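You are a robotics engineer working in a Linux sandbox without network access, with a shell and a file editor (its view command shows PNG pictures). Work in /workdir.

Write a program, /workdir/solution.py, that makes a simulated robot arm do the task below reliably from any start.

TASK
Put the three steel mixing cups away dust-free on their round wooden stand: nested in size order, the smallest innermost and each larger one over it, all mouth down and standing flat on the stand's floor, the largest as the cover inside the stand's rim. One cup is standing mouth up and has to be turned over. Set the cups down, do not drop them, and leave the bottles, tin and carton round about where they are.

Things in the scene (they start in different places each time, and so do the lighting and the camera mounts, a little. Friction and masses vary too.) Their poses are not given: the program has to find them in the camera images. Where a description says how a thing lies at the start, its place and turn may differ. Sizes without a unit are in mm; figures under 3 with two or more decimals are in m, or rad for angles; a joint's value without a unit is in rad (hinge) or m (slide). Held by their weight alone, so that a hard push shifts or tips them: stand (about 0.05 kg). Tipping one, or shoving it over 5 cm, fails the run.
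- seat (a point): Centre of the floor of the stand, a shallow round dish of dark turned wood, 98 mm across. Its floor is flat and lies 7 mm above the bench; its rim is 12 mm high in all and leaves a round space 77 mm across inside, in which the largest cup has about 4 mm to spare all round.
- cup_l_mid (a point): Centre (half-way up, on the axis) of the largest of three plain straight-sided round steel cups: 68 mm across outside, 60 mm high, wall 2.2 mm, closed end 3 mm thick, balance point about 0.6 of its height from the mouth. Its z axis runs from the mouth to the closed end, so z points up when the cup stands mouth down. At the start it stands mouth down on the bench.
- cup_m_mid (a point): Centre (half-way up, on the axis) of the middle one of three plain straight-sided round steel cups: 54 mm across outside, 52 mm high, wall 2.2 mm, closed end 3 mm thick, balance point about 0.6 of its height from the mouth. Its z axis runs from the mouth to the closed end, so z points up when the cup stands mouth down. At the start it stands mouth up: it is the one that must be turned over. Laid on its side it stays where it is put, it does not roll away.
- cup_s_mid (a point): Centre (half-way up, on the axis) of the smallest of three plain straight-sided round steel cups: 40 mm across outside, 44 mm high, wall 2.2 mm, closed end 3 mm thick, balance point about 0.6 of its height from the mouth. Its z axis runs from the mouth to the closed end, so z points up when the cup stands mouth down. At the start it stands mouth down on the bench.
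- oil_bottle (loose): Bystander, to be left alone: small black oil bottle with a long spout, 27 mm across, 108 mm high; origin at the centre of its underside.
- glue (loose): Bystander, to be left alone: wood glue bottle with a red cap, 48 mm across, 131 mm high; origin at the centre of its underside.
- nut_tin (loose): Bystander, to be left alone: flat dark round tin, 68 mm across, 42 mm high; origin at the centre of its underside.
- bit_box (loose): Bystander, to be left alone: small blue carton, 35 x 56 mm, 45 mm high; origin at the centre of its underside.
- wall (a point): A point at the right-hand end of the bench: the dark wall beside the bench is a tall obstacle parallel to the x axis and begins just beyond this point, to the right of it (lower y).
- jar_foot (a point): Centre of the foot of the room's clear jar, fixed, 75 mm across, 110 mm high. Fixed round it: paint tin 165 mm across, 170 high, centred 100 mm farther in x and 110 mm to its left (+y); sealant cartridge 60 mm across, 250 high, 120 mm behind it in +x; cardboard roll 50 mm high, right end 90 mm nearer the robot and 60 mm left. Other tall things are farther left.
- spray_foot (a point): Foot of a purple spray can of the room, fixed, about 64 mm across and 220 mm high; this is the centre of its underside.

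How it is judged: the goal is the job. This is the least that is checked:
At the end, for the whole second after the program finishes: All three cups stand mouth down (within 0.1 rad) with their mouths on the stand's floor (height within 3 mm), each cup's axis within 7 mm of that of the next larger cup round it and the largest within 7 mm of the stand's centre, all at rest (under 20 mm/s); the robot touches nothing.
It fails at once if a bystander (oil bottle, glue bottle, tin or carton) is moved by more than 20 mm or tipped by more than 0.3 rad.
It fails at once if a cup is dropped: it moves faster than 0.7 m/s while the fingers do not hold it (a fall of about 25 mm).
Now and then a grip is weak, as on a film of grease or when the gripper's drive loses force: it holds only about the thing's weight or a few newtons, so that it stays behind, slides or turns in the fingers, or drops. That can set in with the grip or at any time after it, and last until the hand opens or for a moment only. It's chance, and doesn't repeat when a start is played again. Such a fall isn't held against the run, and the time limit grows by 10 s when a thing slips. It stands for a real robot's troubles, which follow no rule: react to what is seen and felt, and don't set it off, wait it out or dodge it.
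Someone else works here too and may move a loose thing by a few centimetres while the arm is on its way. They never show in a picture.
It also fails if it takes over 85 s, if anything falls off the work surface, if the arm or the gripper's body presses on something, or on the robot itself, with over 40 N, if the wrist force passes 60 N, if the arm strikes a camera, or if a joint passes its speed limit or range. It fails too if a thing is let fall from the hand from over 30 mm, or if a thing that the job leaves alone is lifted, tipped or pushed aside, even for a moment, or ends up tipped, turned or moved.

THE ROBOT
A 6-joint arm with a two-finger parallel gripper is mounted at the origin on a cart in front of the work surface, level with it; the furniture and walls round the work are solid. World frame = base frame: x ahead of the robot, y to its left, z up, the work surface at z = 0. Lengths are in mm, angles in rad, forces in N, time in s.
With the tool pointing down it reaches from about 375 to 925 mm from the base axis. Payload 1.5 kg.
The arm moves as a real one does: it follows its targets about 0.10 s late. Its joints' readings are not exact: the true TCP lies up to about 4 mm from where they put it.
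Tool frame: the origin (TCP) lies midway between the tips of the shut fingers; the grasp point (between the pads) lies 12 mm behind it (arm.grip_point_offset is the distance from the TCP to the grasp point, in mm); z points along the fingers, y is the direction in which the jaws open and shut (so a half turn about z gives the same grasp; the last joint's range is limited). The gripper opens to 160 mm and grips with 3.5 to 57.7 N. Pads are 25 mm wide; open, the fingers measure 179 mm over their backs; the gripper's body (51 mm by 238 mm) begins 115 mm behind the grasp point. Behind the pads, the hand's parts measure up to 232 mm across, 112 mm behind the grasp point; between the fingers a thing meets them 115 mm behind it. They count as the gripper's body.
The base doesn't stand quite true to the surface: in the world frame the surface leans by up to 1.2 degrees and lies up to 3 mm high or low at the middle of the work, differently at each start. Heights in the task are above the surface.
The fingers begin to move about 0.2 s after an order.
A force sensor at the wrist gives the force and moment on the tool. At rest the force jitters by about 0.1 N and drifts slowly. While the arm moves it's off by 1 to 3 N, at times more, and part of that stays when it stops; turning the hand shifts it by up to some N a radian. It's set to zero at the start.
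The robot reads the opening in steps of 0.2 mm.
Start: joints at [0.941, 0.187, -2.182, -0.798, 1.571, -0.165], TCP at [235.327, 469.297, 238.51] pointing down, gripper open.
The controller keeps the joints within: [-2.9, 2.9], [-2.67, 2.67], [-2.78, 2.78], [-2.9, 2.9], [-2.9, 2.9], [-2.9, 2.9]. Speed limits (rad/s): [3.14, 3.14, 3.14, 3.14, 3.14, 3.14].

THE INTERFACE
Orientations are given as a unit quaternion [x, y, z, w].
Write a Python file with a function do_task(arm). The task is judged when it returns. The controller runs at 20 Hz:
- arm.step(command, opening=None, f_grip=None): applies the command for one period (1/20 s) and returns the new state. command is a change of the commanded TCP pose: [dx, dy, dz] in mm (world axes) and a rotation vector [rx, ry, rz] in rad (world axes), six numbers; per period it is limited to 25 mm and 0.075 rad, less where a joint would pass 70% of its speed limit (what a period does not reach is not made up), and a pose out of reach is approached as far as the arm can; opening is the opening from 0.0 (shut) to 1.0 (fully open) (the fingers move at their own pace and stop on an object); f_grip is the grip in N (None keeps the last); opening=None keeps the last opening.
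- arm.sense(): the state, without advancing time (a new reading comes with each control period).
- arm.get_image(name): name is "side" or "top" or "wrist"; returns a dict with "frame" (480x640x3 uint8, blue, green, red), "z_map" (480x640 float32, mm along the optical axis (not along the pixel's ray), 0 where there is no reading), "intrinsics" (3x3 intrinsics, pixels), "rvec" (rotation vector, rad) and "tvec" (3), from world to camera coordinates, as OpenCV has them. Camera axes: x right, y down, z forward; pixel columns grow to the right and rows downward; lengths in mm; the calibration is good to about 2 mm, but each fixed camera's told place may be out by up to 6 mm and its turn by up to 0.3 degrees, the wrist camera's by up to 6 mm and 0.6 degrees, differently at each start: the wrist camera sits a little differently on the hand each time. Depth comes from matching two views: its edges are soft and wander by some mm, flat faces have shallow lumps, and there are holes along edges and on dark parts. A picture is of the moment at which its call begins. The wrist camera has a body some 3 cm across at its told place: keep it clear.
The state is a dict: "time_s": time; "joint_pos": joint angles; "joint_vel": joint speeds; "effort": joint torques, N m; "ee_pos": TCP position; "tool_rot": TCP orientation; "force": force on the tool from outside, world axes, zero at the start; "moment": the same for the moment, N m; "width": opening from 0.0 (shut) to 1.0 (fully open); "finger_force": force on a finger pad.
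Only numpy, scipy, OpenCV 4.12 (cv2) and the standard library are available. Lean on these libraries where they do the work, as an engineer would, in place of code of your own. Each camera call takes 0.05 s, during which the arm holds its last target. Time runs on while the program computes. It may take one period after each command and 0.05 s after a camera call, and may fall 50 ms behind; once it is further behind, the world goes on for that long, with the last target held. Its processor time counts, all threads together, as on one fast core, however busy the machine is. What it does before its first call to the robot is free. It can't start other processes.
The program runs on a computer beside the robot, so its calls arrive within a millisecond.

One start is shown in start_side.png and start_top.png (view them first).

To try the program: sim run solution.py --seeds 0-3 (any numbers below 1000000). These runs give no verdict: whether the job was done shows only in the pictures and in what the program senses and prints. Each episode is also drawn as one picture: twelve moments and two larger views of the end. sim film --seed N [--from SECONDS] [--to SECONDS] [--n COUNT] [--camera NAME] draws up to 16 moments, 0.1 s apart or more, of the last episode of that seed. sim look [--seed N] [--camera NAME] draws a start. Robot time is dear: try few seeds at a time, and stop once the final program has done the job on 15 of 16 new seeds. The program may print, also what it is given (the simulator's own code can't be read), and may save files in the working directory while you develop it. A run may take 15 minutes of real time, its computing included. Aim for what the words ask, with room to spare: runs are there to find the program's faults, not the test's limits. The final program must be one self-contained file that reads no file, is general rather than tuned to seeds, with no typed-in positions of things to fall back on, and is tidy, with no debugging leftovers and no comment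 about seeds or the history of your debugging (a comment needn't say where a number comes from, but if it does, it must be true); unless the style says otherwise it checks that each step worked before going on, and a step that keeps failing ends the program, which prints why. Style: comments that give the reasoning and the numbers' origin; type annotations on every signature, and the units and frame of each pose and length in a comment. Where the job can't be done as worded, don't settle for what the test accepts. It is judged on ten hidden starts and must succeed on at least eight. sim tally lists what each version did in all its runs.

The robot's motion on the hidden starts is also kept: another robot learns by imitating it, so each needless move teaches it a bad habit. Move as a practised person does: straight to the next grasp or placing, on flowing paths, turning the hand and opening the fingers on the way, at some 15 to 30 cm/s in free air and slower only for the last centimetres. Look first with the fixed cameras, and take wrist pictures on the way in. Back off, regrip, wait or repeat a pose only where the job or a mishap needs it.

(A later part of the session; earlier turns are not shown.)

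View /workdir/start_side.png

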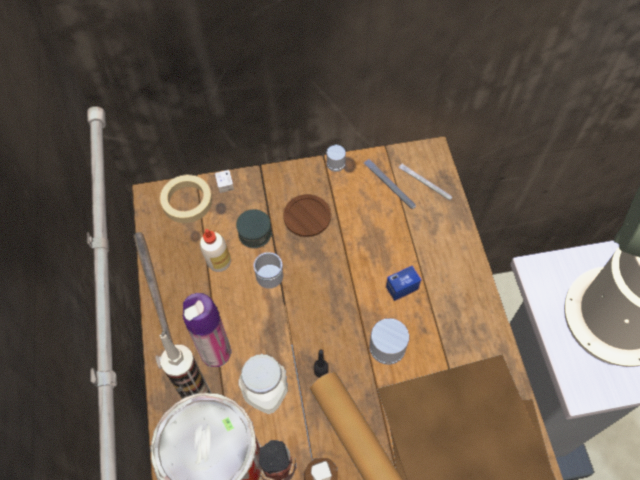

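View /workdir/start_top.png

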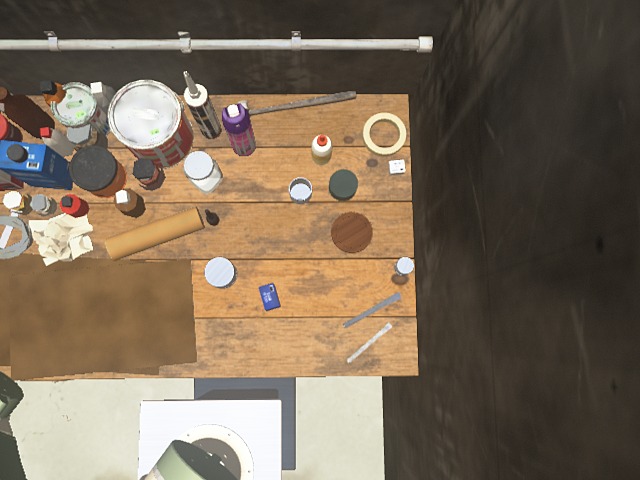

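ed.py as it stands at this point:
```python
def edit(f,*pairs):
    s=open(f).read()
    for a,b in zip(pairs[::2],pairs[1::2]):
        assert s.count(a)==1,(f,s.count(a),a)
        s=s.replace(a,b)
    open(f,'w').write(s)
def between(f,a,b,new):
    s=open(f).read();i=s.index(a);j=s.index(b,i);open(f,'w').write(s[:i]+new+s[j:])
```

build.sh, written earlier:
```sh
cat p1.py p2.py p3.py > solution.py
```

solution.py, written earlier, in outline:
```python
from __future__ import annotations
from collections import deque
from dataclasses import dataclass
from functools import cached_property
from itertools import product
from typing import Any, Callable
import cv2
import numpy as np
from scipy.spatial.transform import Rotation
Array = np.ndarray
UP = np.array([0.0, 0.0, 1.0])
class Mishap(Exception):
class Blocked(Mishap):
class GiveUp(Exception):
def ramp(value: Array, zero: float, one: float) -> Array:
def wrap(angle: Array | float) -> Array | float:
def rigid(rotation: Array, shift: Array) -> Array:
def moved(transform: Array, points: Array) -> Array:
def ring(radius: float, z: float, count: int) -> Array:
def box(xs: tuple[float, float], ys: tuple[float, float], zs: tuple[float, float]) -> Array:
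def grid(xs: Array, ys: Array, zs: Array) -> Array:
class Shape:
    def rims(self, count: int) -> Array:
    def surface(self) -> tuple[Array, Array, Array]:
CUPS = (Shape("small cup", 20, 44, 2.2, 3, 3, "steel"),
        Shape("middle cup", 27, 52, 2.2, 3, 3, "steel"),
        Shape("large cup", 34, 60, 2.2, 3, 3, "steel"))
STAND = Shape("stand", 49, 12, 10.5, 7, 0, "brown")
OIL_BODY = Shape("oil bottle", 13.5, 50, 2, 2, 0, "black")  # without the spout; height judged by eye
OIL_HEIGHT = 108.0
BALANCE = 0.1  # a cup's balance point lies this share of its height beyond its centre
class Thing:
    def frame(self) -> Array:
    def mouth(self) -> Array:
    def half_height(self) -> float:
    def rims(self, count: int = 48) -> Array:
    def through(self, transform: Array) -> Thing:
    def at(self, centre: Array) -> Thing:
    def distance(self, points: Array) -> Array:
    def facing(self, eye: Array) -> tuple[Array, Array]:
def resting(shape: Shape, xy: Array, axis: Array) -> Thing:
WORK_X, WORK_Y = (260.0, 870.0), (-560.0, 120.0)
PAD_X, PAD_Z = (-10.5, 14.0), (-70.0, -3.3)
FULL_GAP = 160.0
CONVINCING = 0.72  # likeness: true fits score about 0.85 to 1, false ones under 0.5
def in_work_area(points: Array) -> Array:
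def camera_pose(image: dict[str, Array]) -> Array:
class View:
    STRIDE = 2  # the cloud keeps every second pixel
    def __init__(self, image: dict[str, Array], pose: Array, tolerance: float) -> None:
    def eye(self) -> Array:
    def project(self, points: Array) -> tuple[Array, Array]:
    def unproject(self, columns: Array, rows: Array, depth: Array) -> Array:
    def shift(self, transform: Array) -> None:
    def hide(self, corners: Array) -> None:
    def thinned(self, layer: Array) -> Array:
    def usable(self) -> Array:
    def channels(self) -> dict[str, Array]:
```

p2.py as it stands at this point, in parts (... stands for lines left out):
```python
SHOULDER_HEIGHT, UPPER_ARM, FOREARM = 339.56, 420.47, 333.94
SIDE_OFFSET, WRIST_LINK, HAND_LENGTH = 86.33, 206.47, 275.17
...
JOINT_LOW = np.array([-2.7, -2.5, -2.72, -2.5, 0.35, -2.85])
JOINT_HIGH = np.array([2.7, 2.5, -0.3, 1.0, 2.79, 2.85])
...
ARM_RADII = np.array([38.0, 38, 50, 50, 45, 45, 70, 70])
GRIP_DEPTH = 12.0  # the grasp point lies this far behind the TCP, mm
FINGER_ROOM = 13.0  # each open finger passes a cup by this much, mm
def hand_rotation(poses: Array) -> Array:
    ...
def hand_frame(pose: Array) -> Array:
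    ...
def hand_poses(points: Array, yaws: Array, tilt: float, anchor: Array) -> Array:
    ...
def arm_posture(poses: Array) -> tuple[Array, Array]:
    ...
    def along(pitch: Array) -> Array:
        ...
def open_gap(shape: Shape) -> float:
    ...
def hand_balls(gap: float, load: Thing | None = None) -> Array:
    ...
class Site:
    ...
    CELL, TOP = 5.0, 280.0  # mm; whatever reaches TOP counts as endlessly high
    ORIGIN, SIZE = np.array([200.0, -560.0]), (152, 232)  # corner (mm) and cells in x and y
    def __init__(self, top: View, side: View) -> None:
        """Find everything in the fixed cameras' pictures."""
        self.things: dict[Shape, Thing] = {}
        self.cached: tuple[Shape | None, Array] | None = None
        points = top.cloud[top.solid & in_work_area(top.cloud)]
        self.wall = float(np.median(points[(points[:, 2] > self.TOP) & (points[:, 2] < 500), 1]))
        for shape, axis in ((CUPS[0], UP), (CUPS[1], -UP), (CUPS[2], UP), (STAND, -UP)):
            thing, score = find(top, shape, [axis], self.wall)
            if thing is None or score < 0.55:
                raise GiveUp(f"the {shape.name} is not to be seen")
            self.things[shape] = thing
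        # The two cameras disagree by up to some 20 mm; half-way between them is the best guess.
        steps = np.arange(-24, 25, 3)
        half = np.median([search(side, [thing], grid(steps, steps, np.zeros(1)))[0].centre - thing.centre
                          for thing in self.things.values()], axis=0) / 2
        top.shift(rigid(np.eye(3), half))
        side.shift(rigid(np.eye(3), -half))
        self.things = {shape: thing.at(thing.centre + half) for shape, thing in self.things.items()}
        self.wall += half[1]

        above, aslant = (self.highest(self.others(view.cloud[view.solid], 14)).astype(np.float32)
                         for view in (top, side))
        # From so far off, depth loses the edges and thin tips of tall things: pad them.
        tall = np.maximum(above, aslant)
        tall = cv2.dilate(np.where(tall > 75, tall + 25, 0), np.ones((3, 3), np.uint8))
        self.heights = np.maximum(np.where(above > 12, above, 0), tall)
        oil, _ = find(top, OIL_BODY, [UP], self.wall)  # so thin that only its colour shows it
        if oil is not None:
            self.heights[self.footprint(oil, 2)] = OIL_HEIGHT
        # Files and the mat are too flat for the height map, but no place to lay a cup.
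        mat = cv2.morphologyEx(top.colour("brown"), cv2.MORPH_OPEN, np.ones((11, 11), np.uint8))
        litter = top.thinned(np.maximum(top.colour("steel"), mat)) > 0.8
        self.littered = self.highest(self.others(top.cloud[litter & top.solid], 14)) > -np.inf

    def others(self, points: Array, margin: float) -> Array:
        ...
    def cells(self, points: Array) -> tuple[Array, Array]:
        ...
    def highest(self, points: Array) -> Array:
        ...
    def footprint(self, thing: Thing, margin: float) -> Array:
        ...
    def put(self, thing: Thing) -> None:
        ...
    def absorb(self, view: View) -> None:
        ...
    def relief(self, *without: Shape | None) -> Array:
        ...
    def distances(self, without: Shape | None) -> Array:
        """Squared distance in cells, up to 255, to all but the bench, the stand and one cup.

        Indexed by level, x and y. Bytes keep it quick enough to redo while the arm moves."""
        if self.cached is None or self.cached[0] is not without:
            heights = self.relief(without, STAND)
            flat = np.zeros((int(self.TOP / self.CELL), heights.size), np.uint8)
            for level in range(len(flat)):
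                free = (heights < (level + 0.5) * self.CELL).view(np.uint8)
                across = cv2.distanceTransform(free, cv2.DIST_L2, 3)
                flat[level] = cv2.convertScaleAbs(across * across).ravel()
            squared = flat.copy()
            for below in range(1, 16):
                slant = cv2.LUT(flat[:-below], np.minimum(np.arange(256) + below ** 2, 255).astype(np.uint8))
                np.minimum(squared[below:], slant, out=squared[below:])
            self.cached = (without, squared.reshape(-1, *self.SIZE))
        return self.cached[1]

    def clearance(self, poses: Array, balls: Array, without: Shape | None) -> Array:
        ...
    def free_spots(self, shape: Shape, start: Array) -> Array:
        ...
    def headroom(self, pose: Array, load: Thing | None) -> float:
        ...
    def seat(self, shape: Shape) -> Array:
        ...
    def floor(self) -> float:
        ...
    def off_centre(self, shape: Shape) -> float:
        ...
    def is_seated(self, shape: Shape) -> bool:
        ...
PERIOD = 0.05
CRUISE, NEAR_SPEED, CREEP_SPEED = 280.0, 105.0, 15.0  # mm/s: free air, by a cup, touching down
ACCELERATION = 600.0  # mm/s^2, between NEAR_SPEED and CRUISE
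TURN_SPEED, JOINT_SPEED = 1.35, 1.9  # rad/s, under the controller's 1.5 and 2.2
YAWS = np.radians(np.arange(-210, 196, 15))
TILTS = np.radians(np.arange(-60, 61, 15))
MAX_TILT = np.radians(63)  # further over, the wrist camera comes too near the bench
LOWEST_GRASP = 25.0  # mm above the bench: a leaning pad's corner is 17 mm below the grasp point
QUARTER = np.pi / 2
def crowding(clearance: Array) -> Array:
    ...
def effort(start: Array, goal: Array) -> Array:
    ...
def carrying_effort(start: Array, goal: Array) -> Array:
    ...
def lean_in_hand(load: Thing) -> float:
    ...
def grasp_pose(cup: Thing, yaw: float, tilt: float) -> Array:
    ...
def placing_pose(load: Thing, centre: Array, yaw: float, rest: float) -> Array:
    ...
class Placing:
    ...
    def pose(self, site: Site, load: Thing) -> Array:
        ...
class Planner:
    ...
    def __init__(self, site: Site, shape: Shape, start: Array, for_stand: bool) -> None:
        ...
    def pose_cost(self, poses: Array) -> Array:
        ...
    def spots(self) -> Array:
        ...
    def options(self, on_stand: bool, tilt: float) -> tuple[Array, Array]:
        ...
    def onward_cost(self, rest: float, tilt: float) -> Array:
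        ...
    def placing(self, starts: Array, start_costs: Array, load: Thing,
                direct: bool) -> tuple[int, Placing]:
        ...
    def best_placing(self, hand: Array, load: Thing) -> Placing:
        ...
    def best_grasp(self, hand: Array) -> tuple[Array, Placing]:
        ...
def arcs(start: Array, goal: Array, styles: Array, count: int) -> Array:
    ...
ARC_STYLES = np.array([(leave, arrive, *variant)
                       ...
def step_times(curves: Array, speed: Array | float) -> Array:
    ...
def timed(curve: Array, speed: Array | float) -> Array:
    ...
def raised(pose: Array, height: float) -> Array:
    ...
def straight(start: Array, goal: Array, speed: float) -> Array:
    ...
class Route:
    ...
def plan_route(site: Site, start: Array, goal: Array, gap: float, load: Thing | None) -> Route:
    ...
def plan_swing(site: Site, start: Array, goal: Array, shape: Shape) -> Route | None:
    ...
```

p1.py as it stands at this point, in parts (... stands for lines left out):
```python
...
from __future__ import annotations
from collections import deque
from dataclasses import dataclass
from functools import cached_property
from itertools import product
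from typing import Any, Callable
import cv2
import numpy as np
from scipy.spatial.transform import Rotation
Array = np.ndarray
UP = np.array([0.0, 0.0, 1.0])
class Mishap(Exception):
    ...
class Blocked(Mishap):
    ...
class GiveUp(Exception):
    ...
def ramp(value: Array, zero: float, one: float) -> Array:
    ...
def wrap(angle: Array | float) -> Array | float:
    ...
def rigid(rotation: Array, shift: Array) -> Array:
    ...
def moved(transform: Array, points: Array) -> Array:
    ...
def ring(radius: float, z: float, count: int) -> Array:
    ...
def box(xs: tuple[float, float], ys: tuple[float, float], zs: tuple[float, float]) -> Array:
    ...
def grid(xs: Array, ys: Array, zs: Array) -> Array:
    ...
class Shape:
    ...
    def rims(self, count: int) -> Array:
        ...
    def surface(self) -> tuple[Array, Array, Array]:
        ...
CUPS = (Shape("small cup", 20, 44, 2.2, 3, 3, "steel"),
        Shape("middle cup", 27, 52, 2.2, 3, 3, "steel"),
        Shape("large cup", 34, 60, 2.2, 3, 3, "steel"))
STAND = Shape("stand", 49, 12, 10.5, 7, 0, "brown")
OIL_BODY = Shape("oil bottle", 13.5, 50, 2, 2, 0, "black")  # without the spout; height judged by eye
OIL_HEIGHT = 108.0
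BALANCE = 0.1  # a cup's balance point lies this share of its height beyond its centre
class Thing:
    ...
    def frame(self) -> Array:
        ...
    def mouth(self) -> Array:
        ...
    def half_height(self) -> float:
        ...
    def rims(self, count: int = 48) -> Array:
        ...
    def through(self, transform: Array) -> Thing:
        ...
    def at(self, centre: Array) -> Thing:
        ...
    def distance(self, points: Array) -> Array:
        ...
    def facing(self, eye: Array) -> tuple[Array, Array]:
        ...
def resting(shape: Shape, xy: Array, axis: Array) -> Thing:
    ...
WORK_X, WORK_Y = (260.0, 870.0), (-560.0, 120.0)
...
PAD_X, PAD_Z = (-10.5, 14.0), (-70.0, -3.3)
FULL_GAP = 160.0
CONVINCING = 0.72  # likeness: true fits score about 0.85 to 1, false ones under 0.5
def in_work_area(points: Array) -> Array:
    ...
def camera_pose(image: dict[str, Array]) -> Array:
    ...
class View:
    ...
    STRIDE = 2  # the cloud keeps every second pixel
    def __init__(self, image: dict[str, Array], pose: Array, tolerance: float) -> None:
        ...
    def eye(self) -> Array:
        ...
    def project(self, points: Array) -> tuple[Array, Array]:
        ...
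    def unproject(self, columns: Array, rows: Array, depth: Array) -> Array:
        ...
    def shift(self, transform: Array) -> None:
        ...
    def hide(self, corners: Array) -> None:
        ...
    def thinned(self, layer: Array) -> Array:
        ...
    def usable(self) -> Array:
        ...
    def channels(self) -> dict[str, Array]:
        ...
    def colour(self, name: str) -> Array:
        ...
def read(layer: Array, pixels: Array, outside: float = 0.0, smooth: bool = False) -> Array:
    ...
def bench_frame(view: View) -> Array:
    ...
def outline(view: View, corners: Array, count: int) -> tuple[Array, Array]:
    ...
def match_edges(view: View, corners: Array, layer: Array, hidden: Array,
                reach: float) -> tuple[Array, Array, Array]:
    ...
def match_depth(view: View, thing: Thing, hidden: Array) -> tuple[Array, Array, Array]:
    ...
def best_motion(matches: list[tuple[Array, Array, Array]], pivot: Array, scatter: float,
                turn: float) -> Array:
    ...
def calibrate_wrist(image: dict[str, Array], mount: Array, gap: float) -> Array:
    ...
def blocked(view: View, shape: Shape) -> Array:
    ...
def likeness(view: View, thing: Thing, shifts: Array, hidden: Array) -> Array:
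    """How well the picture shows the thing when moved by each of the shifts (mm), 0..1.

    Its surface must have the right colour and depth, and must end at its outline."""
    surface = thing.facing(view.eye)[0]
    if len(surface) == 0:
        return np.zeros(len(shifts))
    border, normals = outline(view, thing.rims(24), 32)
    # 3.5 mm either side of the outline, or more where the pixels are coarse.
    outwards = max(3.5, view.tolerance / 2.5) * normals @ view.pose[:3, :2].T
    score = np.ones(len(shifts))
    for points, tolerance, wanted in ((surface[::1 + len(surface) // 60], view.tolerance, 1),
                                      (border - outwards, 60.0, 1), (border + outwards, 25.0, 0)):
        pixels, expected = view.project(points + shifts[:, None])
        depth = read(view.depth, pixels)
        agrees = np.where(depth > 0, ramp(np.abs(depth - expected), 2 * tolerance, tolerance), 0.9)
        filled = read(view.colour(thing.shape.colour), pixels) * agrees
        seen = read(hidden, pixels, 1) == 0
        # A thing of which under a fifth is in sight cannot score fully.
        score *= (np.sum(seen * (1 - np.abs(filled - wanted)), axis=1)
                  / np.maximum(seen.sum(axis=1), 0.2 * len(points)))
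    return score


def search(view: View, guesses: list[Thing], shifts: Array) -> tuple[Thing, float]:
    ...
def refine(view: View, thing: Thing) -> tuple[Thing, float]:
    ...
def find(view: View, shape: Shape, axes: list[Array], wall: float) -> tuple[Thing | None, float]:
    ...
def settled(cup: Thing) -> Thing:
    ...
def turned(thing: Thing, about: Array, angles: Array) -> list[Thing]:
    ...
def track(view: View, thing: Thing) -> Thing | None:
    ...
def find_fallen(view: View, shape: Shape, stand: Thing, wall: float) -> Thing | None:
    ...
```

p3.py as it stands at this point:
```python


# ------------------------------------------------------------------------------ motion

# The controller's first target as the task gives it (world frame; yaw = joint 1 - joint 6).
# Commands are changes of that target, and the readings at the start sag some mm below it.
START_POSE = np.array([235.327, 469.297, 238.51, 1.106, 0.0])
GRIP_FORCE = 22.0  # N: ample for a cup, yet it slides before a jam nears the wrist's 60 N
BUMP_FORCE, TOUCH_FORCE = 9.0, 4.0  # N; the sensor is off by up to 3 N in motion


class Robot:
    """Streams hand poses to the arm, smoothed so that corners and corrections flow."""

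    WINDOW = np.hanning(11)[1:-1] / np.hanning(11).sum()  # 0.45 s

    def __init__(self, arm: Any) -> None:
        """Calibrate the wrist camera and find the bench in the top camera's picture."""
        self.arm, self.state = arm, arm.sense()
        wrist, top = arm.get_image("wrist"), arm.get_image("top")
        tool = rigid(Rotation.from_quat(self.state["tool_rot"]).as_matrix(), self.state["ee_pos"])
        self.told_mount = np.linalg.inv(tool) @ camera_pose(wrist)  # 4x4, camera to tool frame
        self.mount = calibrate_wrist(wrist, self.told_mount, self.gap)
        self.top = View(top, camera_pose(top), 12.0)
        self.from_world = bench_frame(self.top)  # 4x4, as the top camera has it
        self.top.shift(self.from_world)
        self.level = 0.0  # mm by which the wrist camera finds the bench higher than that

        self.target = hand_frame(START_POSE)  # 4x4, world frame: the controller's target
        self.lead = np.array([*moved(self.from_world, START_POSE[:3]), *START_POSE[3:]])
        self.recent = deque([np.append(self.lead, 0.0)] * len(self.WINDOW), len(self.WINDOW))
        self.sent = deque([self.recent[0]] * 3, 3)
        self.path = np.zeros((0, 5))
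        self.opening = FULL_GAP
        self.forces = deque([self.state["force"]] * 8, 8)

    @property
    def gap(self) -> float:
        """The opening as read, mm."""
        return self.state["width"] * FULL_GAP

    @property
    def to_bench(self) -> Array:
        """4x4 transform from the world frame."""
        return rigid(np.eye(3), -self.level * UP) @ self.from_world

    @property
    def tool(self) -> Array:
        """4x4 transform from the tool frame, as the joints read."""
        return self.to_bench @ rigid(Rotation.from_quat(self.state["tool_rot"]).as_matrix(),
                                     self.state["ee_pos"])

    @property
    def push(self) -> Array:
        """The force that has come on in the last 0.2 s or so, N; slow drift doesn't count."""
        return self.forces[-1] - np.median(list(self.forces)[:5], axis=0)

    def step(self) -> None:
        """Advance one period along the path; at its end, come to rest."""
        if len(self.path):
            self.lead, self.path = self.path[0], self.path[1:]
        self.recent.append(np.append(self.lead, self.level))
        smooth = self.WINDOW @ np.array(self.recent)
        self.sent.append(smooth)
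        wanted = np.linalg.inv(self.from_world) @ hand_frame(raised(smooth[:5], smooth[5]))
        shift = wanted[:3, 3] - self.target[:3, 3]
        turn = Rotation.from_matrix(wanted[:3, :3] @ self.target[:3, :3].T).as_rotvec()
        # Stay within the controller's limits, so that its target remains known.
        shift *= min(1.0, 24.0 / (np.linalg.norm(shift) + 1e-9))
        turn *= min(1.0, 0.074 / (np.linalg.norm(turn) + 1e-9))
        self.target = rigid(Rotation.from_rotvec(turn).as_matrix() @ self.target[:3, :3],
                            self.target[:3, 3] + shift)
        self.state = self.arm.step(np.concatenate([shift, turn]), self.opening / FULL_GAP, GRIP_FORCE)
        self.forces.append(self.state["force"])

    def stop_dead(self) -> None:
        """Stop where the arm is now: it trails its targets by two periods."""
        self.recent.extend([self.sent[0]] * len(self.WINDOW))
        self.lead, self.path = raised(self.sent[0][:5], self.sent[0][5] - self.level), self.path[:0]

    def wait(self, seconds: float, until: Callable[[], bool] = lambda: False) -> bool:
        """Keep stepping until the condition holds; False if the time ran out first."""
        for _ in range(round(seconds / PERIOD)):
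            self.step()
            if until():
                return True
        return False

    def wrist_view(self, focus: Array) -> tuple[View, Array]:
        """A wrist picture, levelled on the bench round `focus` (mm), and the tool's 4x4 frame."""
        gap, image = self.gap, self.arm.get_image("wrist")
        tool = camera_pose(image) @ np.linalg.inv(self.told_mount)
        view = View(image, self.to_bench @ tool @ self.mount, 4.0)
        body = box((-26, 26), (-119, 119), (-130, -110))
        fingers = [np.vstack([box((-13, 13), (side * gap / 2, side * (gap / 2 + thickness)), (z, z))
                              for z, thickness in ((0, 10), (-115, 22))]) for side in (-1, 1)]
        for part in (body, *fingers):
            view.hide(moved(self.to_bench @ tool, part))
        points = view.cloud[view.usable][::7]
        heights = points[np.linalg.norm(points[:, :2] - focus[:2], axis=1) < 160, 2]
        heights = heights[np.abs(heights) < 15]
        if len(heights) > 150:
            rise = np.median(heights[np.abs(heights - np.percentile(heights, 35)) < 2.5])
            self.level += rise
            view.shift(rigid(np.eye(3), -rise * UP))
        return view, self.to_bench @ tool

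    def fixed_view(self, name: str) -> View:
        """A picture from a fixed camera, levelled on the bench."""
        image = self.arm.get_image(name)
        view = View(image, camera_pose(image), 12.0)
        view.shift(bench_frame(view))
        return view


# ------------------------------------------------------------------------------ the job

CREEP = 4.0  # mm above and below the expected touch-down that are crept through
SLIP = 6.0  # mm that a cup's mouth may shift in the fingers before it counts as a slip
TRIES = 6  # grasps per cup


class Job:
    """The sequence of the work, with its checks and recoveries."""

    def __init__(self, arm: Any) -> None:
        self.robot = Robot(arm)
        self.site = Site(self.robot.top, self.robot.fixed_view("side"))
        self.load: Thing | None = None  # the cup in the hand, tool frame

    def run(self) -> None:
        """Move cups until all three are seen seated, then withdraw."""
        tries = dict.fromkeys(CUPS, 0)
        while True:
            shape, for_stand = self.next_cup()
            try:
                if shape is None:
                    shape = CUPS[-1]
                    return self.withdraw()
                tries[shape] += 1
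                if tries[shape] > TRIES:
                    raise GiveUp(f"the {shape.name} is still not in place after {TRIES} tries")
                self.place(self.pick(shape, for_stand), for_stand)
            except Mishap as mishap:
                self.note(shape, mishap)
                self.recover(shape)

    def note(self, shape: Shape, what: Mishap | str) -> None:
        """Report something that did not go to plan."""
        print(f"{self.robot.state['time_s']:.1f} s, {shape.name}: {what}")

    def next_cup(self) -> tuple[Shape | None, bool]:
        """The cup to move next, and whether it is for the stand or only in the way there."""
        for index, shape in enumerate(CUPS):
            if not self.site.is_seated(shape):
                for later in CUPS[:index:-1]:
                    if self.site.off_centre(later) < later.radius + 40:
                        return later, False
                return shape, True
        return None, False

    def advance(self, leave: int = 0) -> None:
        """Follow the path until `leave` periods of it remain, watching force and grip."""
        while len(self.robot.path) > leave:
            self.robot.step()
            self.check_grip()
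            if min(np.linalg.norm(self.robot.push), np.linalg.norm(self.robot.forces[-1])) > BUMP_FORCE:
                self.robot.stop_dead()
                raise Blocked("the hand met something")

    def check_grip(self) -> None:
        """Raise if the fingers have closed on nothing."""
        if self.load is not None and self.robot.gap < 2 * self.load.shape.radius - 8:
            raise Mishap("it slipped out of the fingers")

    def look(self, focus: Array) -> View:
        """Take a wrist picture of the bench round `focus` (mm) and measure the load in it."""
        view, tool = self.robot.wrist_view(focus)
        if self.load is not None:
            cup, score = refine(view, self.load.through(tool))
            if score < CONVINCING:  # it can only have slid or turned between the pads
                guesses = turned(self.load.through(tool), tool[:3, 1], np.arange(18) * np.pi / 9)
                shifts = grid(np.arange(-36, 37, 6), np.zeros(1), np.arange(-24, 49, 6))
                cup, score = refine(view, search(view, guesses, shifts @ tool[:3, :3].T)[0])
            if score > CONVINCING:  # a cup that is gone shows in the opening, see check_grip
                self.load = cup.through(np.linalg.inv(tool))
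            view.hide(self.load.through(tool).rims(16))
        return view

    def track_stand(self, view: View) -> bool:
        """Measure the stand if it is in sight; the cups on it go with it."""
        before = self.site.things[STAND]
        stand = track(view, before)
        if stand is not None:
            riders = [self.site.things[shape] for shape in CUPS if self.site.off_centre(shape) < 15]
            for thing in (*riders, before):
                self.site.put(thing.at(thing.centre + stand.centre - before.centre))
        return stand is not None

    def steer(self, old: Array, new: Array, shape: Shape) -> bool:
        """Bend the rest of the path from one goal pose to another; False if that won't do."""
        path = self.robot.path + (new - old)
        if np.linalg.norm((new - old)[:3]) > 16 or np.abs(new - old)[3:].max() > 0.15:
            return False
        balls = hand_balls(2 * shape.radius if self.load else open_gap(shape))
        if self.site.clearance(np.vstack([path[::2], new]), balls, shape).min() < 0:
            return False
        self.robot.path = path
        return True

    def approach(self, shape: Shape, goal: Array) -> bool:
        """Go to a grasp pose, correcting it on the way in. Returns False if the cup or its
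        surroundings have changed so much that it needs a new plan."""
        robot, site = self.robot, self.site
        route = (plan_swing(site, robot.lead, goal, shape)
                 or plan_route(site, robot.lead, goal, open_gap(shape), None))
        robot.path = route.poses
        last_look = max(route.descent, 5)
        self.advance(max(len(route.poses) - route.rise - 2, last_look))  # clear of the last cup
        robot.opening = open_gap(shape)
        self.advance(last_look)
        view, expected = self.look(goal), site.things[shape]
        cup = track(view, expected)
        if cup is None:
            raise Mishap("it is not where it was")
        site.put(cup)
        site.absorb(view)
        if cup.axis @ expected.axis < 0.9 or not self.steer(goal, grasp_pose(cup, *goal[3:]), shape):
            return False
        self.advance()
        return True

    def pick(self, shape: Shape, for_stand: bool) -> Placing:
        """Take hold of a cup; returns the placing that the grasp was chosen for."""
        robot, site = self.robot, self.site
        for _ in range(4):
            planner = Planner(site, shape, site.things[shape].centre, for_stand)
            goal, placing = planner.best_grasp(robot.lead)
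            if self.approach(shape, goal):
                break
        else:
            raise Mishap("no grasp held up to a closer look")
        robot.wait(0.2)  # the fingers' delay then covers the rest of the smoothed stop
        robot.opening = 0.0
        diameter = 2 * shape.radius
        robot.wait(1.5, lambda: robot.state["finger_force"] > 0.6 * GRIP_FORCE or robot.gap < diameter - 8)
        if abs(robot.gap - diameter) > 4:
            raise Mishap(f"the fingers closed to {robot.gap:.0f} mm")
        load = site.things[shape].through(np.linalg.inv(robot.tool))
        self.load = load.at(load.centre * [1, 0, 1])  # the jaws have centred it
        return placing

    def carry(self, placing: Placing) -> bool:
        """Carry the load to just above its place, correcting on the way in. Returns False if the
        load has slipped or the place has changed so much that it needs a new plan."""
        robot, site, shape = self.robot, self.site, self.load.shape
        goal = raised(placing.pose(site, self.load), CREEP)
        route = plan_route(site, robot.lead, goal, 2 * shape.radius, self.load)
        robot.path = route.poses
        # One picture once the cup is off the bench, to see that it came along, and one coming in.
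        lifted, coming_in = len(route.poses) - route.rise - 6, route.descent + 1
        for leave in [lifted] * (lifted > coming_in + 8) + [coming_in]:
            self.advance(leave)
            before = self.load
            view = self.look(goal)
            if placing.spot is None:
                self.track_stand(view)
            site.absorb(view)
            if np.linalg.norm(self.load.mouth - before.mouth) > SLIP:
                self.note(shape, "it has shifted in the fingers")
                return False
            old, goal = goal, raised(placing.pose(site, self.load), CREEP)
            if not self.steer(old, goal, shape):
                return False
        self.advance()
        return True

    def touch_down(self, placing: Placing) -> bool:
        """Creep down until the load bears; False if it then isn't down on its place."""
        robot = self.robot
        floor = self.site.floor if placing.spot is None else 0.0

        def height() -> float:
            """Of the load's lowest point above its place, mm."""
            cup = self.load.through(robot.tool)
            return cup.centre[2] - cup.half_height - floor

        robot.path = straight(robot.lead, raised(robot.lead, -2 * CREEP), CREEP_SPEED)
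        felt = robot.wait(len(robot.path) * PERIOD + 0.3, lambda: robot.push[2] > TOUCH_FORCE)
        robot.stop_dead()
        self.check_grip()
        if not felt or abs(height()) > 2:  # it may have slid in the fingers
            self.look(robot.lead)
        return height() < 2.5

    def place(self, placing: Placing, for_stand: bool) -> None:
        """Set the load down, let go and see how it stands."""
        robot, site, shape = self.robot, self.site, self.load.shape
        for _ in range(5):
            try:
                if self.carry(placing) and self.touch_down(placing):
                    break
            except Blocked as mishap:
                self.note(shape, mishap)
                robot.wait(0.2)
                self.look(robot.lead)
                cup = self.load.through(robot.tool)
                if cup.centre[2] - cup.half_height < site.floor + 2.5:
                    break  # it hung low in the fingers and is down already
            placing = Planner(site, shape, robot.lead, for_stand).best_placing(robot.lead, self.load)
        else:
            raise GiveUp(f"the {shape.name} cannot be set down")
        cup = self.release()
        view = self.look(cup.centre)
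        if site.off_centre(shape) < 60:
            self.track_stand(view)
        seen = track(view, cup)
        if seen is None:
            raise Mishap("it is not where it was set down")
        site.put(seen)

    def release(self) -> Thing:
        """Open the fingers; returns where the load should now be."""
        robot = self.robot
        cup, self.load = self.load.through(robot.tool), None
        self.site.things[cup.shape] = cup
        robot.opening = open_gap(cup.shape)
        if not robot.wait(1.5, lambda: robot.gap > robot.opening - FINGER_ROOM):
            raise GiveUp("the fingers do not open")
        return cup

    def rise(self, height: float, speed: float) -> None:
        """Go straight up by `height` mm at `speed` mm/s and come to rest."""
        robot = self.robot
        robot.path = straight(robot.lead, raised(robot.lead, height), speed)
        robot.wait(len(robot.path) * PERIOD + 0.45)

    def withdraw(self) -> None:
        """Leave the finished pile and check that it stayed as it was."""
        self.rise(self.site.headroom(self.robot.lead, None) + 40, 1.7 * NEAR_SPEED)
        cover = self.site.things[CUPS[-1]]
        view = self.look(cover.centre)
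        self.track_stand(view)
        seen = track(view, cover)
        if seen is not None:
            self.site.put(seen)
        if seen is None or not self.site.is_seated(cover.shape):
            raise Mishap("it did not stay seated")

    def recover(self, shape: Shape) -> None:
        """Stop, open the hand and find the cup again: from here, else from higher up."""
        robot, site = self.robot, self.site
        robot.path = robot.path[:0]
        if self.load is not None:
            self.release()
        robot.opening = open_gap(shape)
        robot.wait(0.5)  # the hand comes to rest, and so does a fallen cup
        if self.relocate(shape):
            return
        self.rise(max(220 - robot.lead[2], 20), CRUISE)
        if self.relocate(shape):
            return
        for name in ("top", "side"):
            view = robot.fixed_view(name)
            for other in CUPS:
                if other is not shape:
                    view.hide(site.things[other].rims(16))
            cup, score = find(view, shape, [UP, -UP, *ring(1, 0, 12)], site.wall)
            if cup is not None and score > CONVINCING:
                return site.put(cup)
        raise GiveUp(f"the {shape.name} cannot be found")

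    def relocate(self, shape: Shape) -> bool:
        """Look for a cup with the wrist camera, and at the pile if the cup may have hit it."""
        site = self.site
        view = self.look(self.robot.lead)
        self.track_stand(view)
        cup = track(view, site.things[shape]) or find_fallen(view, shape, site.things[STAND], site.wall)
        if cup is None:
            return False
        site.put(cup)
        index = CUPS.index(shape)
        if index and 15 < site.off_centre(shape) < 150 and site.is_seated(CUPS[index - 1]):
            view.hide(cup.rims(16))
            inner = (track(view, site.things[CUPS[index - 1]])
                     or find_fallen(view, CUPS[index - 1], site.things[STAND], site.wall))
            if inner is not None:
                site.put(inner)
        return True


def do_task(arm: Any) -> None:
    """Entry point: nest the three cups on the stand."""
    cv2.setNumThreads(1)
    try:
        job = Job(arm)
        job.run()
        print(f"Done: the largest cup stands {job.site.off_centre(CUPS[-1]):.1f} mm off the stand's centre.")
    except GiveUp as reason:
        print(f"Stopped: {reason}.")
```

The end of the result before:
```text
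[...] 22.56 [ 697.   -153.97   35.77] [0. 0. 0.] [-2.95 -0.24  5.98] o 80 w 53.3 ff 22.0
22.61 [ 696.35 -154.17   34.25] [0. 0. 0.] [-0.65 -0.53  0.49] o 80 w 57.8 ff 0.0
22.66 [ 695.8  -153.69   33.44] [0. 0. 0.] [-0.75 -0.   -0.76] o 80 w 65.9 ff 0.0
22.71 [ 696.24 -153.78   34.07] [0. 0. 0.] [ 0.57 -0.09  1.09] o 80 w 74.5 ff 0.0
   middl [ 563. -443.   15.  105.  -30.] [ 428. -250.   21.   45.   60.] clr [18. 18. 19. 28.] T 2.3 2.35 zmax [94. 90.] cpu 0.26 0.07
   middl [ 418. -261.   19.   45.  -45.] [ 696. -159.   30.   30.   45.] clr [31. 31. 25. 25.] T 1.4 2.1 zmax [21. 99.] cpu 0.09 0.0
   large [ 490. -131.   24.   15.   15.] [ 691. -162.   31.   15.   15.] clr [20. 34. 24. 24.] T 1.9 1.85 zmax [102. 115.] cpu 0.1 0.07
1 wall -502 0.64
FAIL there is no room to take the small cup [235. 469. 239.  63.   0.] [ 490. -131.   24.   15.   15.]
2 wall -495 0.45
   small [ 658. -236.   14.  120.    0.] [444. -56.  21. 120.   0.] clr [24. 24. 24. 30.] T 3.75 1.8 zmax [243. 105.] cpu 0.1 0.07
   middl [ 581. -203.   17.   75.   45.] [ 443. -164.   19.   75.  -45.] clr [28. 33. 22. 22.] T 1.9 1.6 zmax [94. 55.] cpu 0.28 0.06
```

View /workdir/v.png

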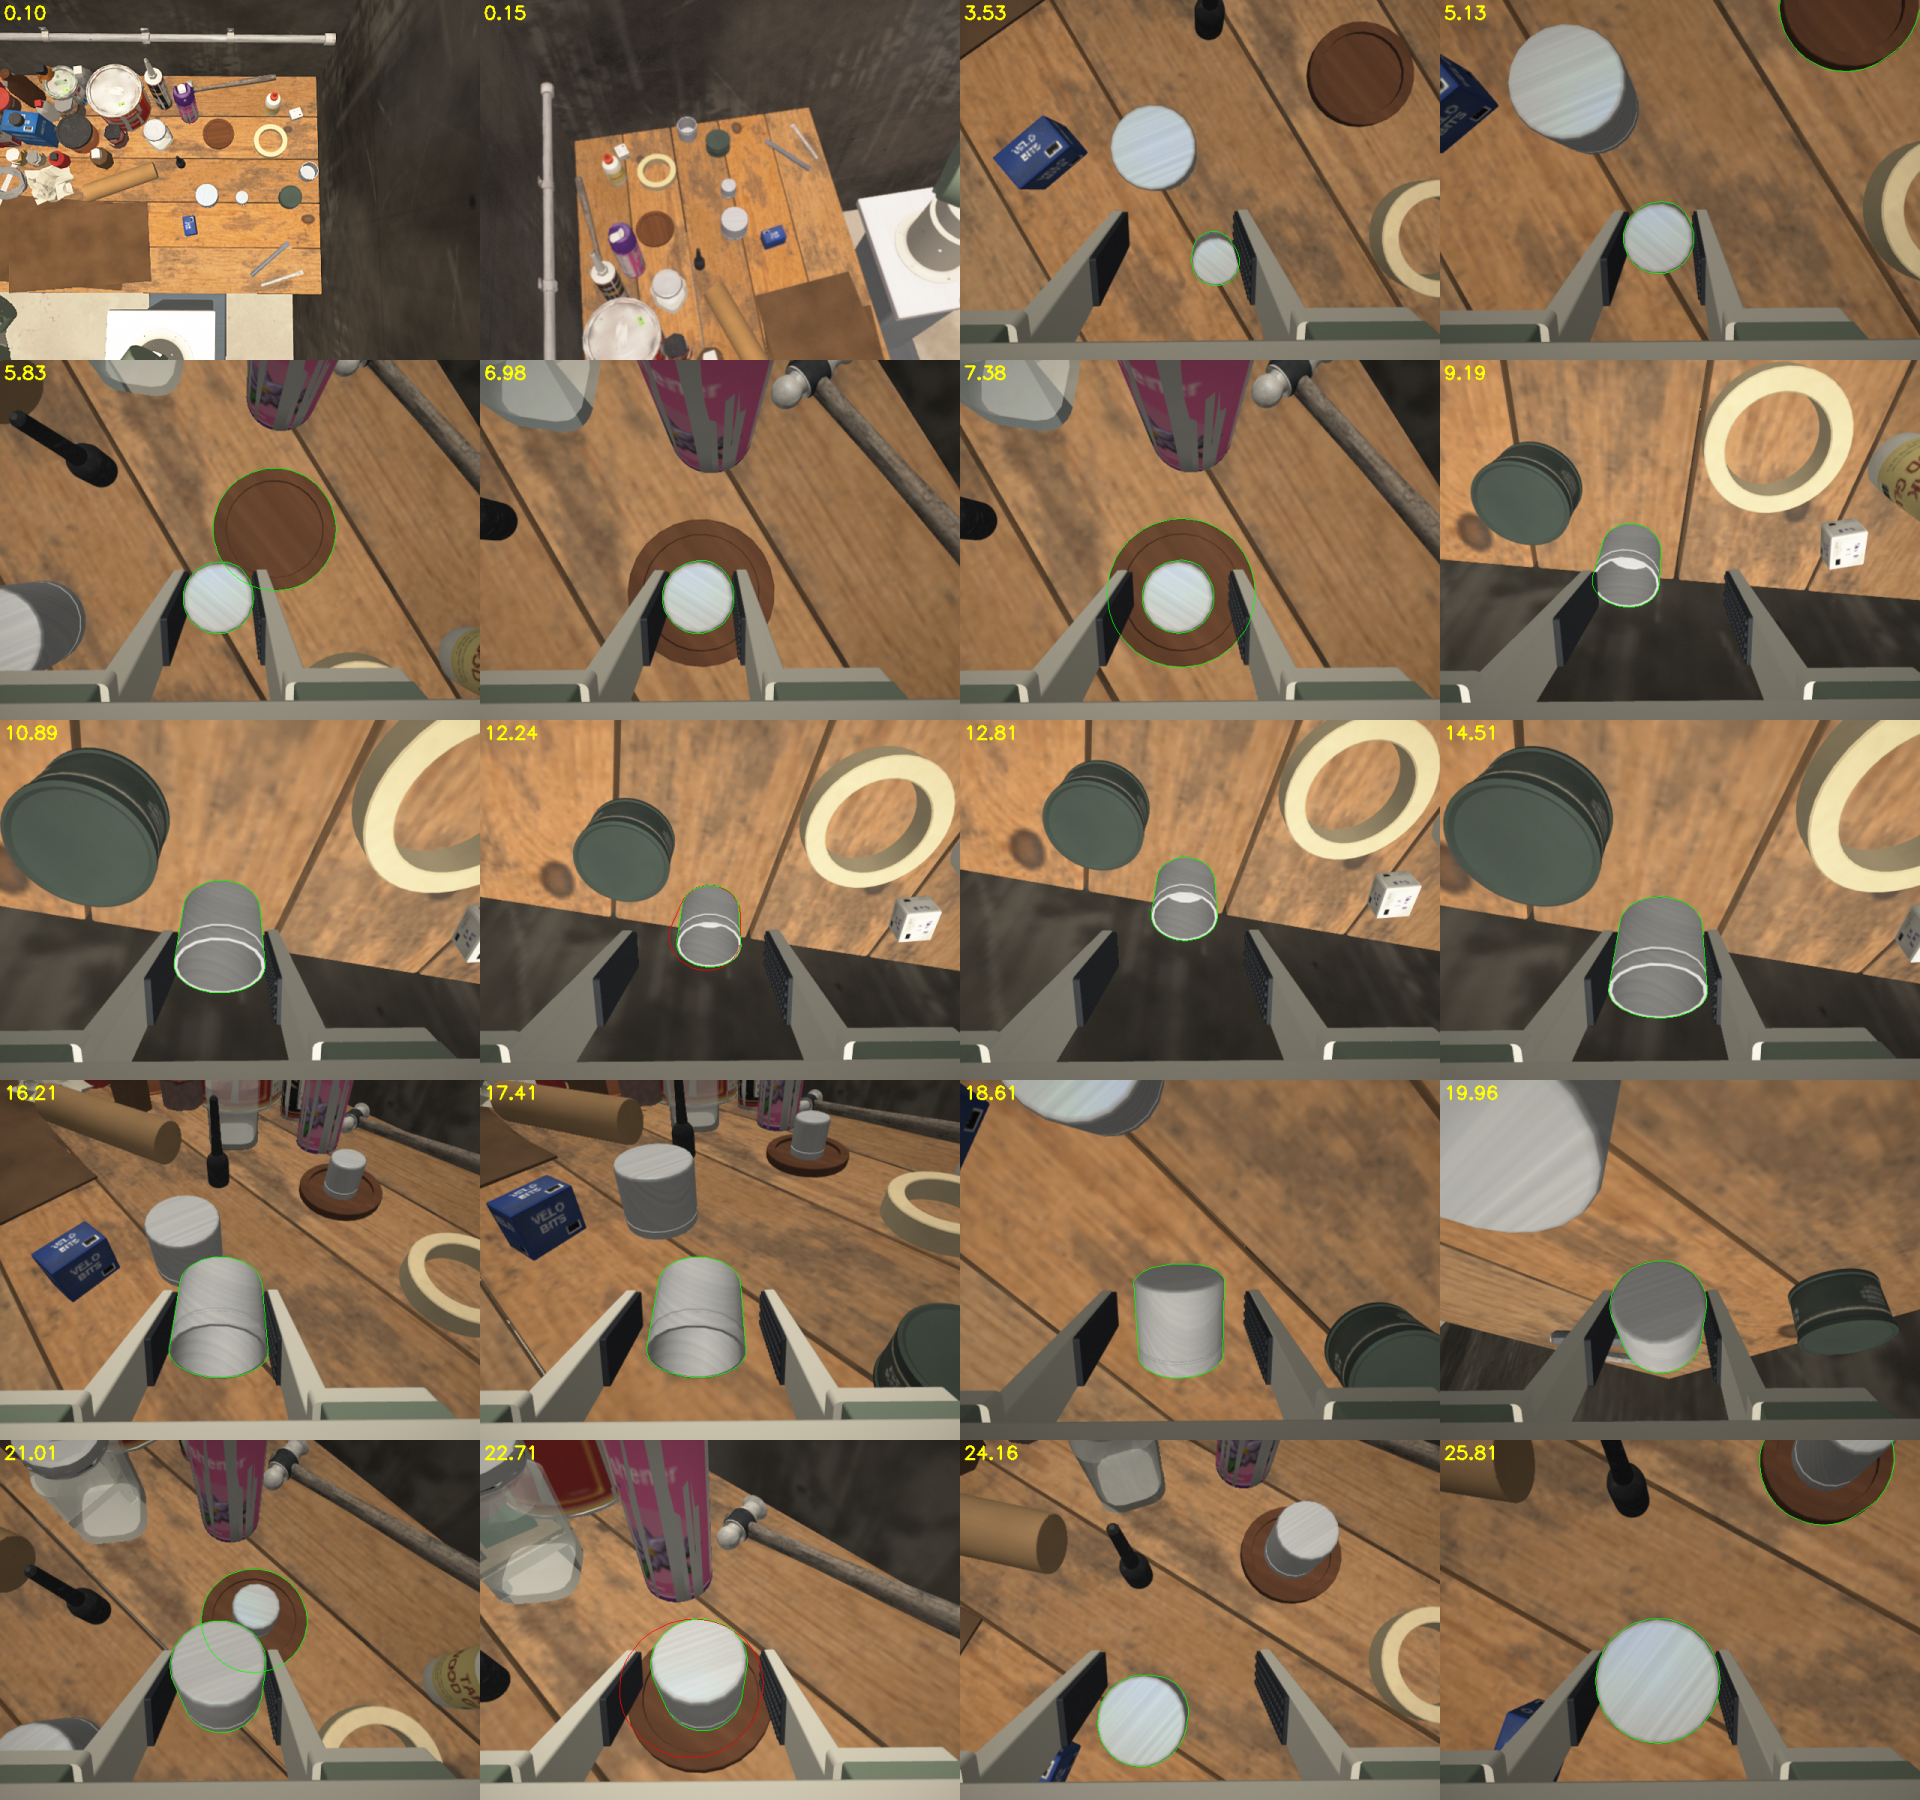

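```bash
cd /workdir; cat > t8.py <<'E'
from solution import *
import pickle,time,glob
np.set_printoptions(precision=0,suppress=True,linewidth=170)
for i in range(16):
    d=pickle.load(open(f'data/g{i}.pkl','rb'));v=View(d['top'],camera_pose(d['top']),12);v.shift(bench_frame(v));line=''
    for sh,ax in((CUPS[0],UP),(CUPS[1],-UP),(CUPS[2],UP),(STAND,-UP),(OIL_BODY,UP)):
        v.hidden[:]=0;th,sc=find(v,sh,[ax],-497);v.hide(th.rims());t2,s2=find(v,sh,[ax],-497)
        line+=f'{th.centre[:2]} {sc:.2f}/{s2:.2f}  '
    print(i,line)
f=np.random.randint(0,255,(56,35264)).astype(np.uint8)
t=time.time()
for b in range(1,16): x=cv2.add(f[:-b],np.full_like(f[:-b],b*b))
print(time.time()-t);t=time.time()
for b in range(1,16): x=np.minimum(f[:-b],255-b*b)+b*b
print(time.time()-t)
E
python3 t8.py
```

```text
0 [ 486. -235.] 0.91/0.68  [ 565. -437.] 0.88/0.15  [ 490. -132.] 1.00/0.25  [ 691. -163.] 0.97/0.35  [594. -49.] 0.62/0.38  
1 [ 463. -311.] 0.79/0.78  [ 500. -384.] 0.89/0.19  [ 444. -302.] 0.96/0.14  [ 589. -154.] 0.97/0.37  [561. -33.] 0.61/0.34  
2 [ 655. -233.] 0.98/0.78  [ 577. -209.] 0.94/0.21  [ 420. -261.] 1.00/0.22  [442. -53.] 0.93/0.34  [569.  -4.] 0.64/0.41  
3 [489. -42.] 0.91/0.68  [ 511. -392.] 0.98/0.21  [ 482. -216.] 0.96/0.32  [ 636. -199.] 0.96/0.32  [554. -54.] 0.69/0.38  
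4 [ 499. -410.] 0.88/0.62  [ 669. -241.] 0.96/0.19  [ 523. -157.] 0.96/0.17  [467.   8.] 0.94/0.30  [564. -53.] 0.71/0.39  
5 [ 517. -409.] 0.77/0.64  [459.  -1.] 0.86/0.18  [491. -92.] 0.96/0.19  [ 543. -227.] 0.93/0.29  [564.   2.] 0.66/0.33  
6 [ 533. -126.] 0.96/0.66  [ 427. -232.] 0.98/0.21  [569. -44.] 1.00/0.25  [ 566. -270.] 0.94/0.31  [648. -94.] 0.64/0.29  
7 [497. -44.] 0.97/0.74  [ 582. -295.] 0.98/0.23  [ 529. -158.] 0.99/0.25  [ 450. -294.] 0.99/0.37  [577. -29.] 0.52/0.36  
8 [483. -44.] 0.87/0.60  [ 583. -184.] 0.94/0.18  [ 407. -129.] 0.97/0.15  [ 518. -291.] 0.91/0.26  [543. -43.] 0.69/0.35  
9 [ 489. -149.] 0.91/0.70  [ 489. -232.] 0.96/0.27  [ 643. -154.] 0.98/0.42  [518. -51.] 0.97/0.34  [597.  -3.] 0.69/0.40  
10 [ 584. -278.] 0.89/0.71  [468. -85.] 0.96/0.19  [ 427. -174.] 1.00/0.27  [582. -56.] 0.94/0.32  [ 523. -140.] 0.64/0.30  
11 [662. -71.] 0.87/0.70  [ 616. -234.] 0.96/0.23  [530. -45.] 0.99/0.19  [ 445. -214.] 0.97/0.33  [ 437. -106.] 0.66/0.37  
12 [ 500. -426.] 0.93/0.63  [522. -41.] 0.94/0.15  [ 413. -108.] 0.95/0.17  [ 384. -288.] 0.98/0.28  [581.  -8.] 0.59/0.32  
13 [ 519. -389.] 0.96/0.75  [550. -33.] 0.94/0.24  [ 474. -232.] 0.94/0.08  [ 679. -179.] 1.00/0.32  [ 447. -132.] 0.66/0.38  
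14 [ 560. -334.] 0.97/0.69  [ 383. -202.] 0.96/0.14  [479. -40.] 0.99/0.33  [ 550. -164.] 1.00/0.30  [554. -11.] 0.62/0.41  
15 [ 532. -314.] 0.91/0.66  [ 457. -254.] 0.99/0.16  [ 530. -184.] 0.98/0.31  [490. -61.] 0.97/0.30  [584.  -6.] 0.67/0.31  
0.004286527633666992
0.028472423553466797
```

```bash
cd /workdir; python3 - <<'E'
from ed import *
edit('p2.py','''                slant = cv2.LUT(flat[:-below], np.minimum(np.arange(256) + below ** 2, 255).astype(np.uint8))
''','''                slant = cv2.add(flat[:-below], np.full_like(flat[:-below], below ** 2))  # saturates
''','((CUPS[0], UP), (CUPS[1], -UP), (CUPS[2], UP), (STAND, -UP))','((STAND, -UP), (CUPS[2], UP), (CUPS[1], -UP), (CUPS[0], UP))',
'''            self.things[shape] = thing
''','''            self.things[shape] = thing
            top.hide(thing.rims(16))  # so that no part of it is taken for a smaller thing
''','score < 0.55','score < 0.5')
between('p1.py','    for points, tolerance, wanted in','        filled = read','''    for points, tolerance, wanted in ((surface[::1 + len(surface) // 60], view.tolerance, 1),
                                      (border - outwards, 60.0, 1), (border + outwards, 25.0, 0)):
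        pixels, expected = view.project(points + shifts[:, None])
        depth = read(view.depth, pixels)
        # Outside the outline, the same colour may appear only well behind the thing.
        misfit = np.abs(depth - expected) if wanted else depth - expected
        agrees = np.where(depth > 0, ramp(misfit, 2 * tolerance, tolerance), 0.9)
''')
between('p3.py','    def carry(','    def touch_down','''    def carry(self, placing: Placing, fresh: bool) -> bool:
        """Carry the load to just above its place, correcting on the way in. Returns False if the
        load has slipped or the place has changed so much that it needs a new plan.

        `fresh`: the cup has just been gripped and still stands where it was."""
        robot, site, shape = self.robot, self.site, self.load.shape
        start, goal = robot.lead, raised(placing.pose(site, self.load), CREEP)
        route = plan_route(site, start, goal, 2 * shape.radius, self.load)
        robot.path = route.poses
        coming_in = route.descent + 1
        if fresh:
            lifted = max(len(route.poses) - route.rise - 6, coming_in)
            while len(robot.path) > lifted and not robot.weak:
                self.advance(len(robot.path) - 1)
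            if robot.weak or self.look_at_load(goal, placing) > SLIP:
                self.put_back(start)
                raise Mishap("the grip is weak, set back")
        while True:
            # A cup in a weak grip may creep, so it is watched all the way down.
            self.advance(coming_in if len(robot.path) > coming_in else len(robot.path) - 4)
            if len(robot.path) == coming_in or robot.weak:
                if self.look_at_load(goal, placing) > SLIP:
                    self.note(shape, "it has shifted in the fingers")
                    return False
                old, goal = goal, raised(placing.pose(site, self.load), CREEP)
                if not self.steer(old, goal, shape):
                    return False
            if len(robot.path) < 8:
                self.advance()
                return True

    def look_at_load(self, goal: Array, placing: Placing) -> float:
        """Measure the load and its place; returns how far its mouth has shifted in the hand, mm."""
        before = self.load
        view = self.look(goal)
        if placing.spot is None:
            self.track_stand(view)
        self.site.absorb(view)
        return float(np.linalg.norm(self.load.mouth - before.mouth))

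    def put_back(self, start: Array) -> None:
        """Lower a cup that is slipping to the hand pose at which it was taken."""
        robot = self.robot
        robot.stop_dead()
        robot.path = straight(robot.lead, start, 3 * CREEP_SPEED)
        robot.wait(len(robot.path) * PERIOD + 0.4, lambda: robot.push[2] > TOUCH_FORCE)
        robot.stop_dead()

''')
edit('p3.py','''        for _ in range(5):
            try:
                if self.carry(placing) and''','''        for attempt in range(5):
            try:
                if self.carry(placing, attempt == 0) and''','''    @property
    def to_bench''','''    @property
    def weak(self) -> bool:
        """Whether the fingers press with much less than the ordered force."""
        return self.state["finger_force"] < 0.6 * GRIP_FORCE

    @property
    def to_bench''','''lambda: robot.state["finger_force"] > 0.6 * GRIP_FORCE or robot.gap < diameter - 8)''','''lambda: not robot.weak or robot.gap < diameter - 8)''','robot.wait(1.5, lambda: not robot.weak','robot.wait(0.8, lambda: not robot.weak')
E
sh build.sh; python3 t8.py | head -16;  OMP_NUM_THREADS=1 python3 t6.py | grep -c FAIL; sim run dev.py --seeds 1-4
```

```text
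0 [ 486. -235.] 0.91/0.47  [ 565. -437.] 0.88/0.14  [ 490. -132.] 1.00/0.25  [ 691. -163.] 0.97/0.35  [594. -49.] 0.62/0.31  
1 [482. -23.] 0.78/0.47  [ 500. -384.] 0.89/0.15  [ 444. -302.] 0.96/0.14  [ 589. -154.] 0.97/0.37  [561. -33.] 0.61/0.24  
2 [ 655. -233.] 0.98/0.47  [ 577. -209.] 0.94/0.21  [ 420. -261.] 1.00/0.22  [442. -53.] 0.93/0.34  [569.  -4.] 0.64/0.31  
3 [489. -42.] 0.91/0.44  [ 511. -392.] 0.98/0.15  [ 482. -216.] 0.96/0.32  [ 636. -199.] 0.96/0.32  [554. -54.] 0.69/0.26  
4 [ 499. -410.] 0.88/0.45  [ 669. -241.] 0.96/0.16  [ 523. -157.] 0.96/0.17  [467.   8.] 0.94/0.30  [564. -53.] 0.71/0.29  
5 [ 517. -409.] 0.77/0.47  [459.  -1.] 0.86/0.14  [491. -92.] 0.96/0.18  [ 543. -227.] 0.93/0.29  [564.   2.] 0.66/0.29  
6 [ 533. -126.] 0.96/0.42  [ 427. -232.] 0.98/0.18  [569. -44.] 1.00/0.25  [ 566. -270.] 0.94/0.31  [648. -94.] 0.64/0.22  
7 [497. -44.] 0.97/0.47  [ 582. -295.] 0.98/0.23  [ 529. -158.] 0.99/0.25  [ 450. -294.] 0.99/0.37  [577. -29.] 0.52/0.32  
8 [483. -44.] 0.87/0.45  [ 583. -184.] 0.94/0.18  [ 407. -129.] 0.97/0.15  [ 518. -291.] 0.91/0.26  [543. -43.] 0.69/0.26  
9 [ 489. -149.] 0.91/0.48  [ 489. -232.] 0.96/0.21  [ 643. -154.] 0.98/0.42  [518. -51.] 0.97/0.34  [597.  -3.] 0.69/0.30  
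10 [ 584. -278.] 0.89/0.66  [468. -85.] 0.96/0.19  [ 427. -174.] 1.00/0.27  [582. -56.] 0.94/0.32  [ 523. -140.] 0.64/0.24  
11 [662. -71.] 0.87/0.49  [ 616. -234.] 0.96/0.23  [530. -45.] 0.99/0.19  [ 445. -214.] 0.97/0.33  [ 437. -106.] 0.66/0.29  
12 [ 500. -426.] 0.93/0.50  [522. -41.] 0.94/0.15  [ 413. -108.] 0.95/0.17  [ 384. -288.] 0.98/0.28  [581.  -8.] 0.59/0.29  
13 [ 519. -389.] 0.96/0.52  [550. -33.] 0.94/0.24  [ 474. -232.] 0.94/0.08  [ 679. -179.] 1.00/0.32  [ 447. -132.] 0.66/0.26  
14 [ 560. -334.] 0.97/0.48  [ 383. -202.] 0.96/0.14  [479. -40.] 0.99/0.33  [ 550. -164.] 1.00/0.30  [554. -11.] 0.62/0.31  
15 [ 532. -314.] 0.91/0.48  [ 457. -254.] 0.99/0.16  [ 530. -184.] 0.98/0.31  [490. -61.] 0.97/0.30  [584.  -6.] 0.67/0.27  
0
seed 1: ran (32.12 s, 0.37 s of it while the program computed)
  peaks (forces smoothed over 0.04 s; joint_speed as a share of its limit): {'wrist_N': 33.02, 'joint_speed': 0.55}
  printed:
    17.8 s, middle cup: the grip is weak, set back
    22.3 s, middle cup: the hand met something
    Done: the largest cup stands 2.6 mm off the stand's centre.
    key 1579865
seed 2: ran (27.62 s, 0.32 s of it while the program computed)
  peaks (forces smoothed over 0.04 s; joint_speed as a share of its limit): {'wrist_N': 19.11, 'joint_speed': 0.5}; upsets: ['cup_l was moved 19 mm at 3.0 s']
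  printed:
    10.9 s, middle cup: the hand met something
    20.8 s, large cup: the hand met something
    Done: the largest cup stands 3.4 mm off the stand's centre.
    key 1624165
seed 3: ran (24.67 s, 0.23 s of it while the program computed)
  peaks (forces smoothed over 0.04 s; joint_speed as a share of its limit): {'wrist_N': 14.39, 'joint_speed': 0.42}; upsets: ['cup_l was moved 25 mm at 2.7 s']
  printed:
    Done: the largest cup stands 1.8 mm off the stand's centre.
    key 1593693
seed 4: ran (27.02 s, 0.33 s of it while the program computed)
  peaks (forces smoothed over 0.04 s; joint_speed as a share of its limit): {'wrist_N': 22.96, 'joint_speed': 0.54}
  printed:
    9.1 s, middle cup: it is not where it was
    Done: the largest cup stands 2.0 mm off the stand's centre.
    key 1606441
seed 1 drawn, picture: /workdir/pics/film_23_1.png
seed 2 drawn, picture: /workdir/pics/film_23_2.png
seed 3 drawn, picture: /workdir/pics/film_23_3.png
seed 4 drawn, picture: /workdir/pics/film_23_4.png
4 run
```

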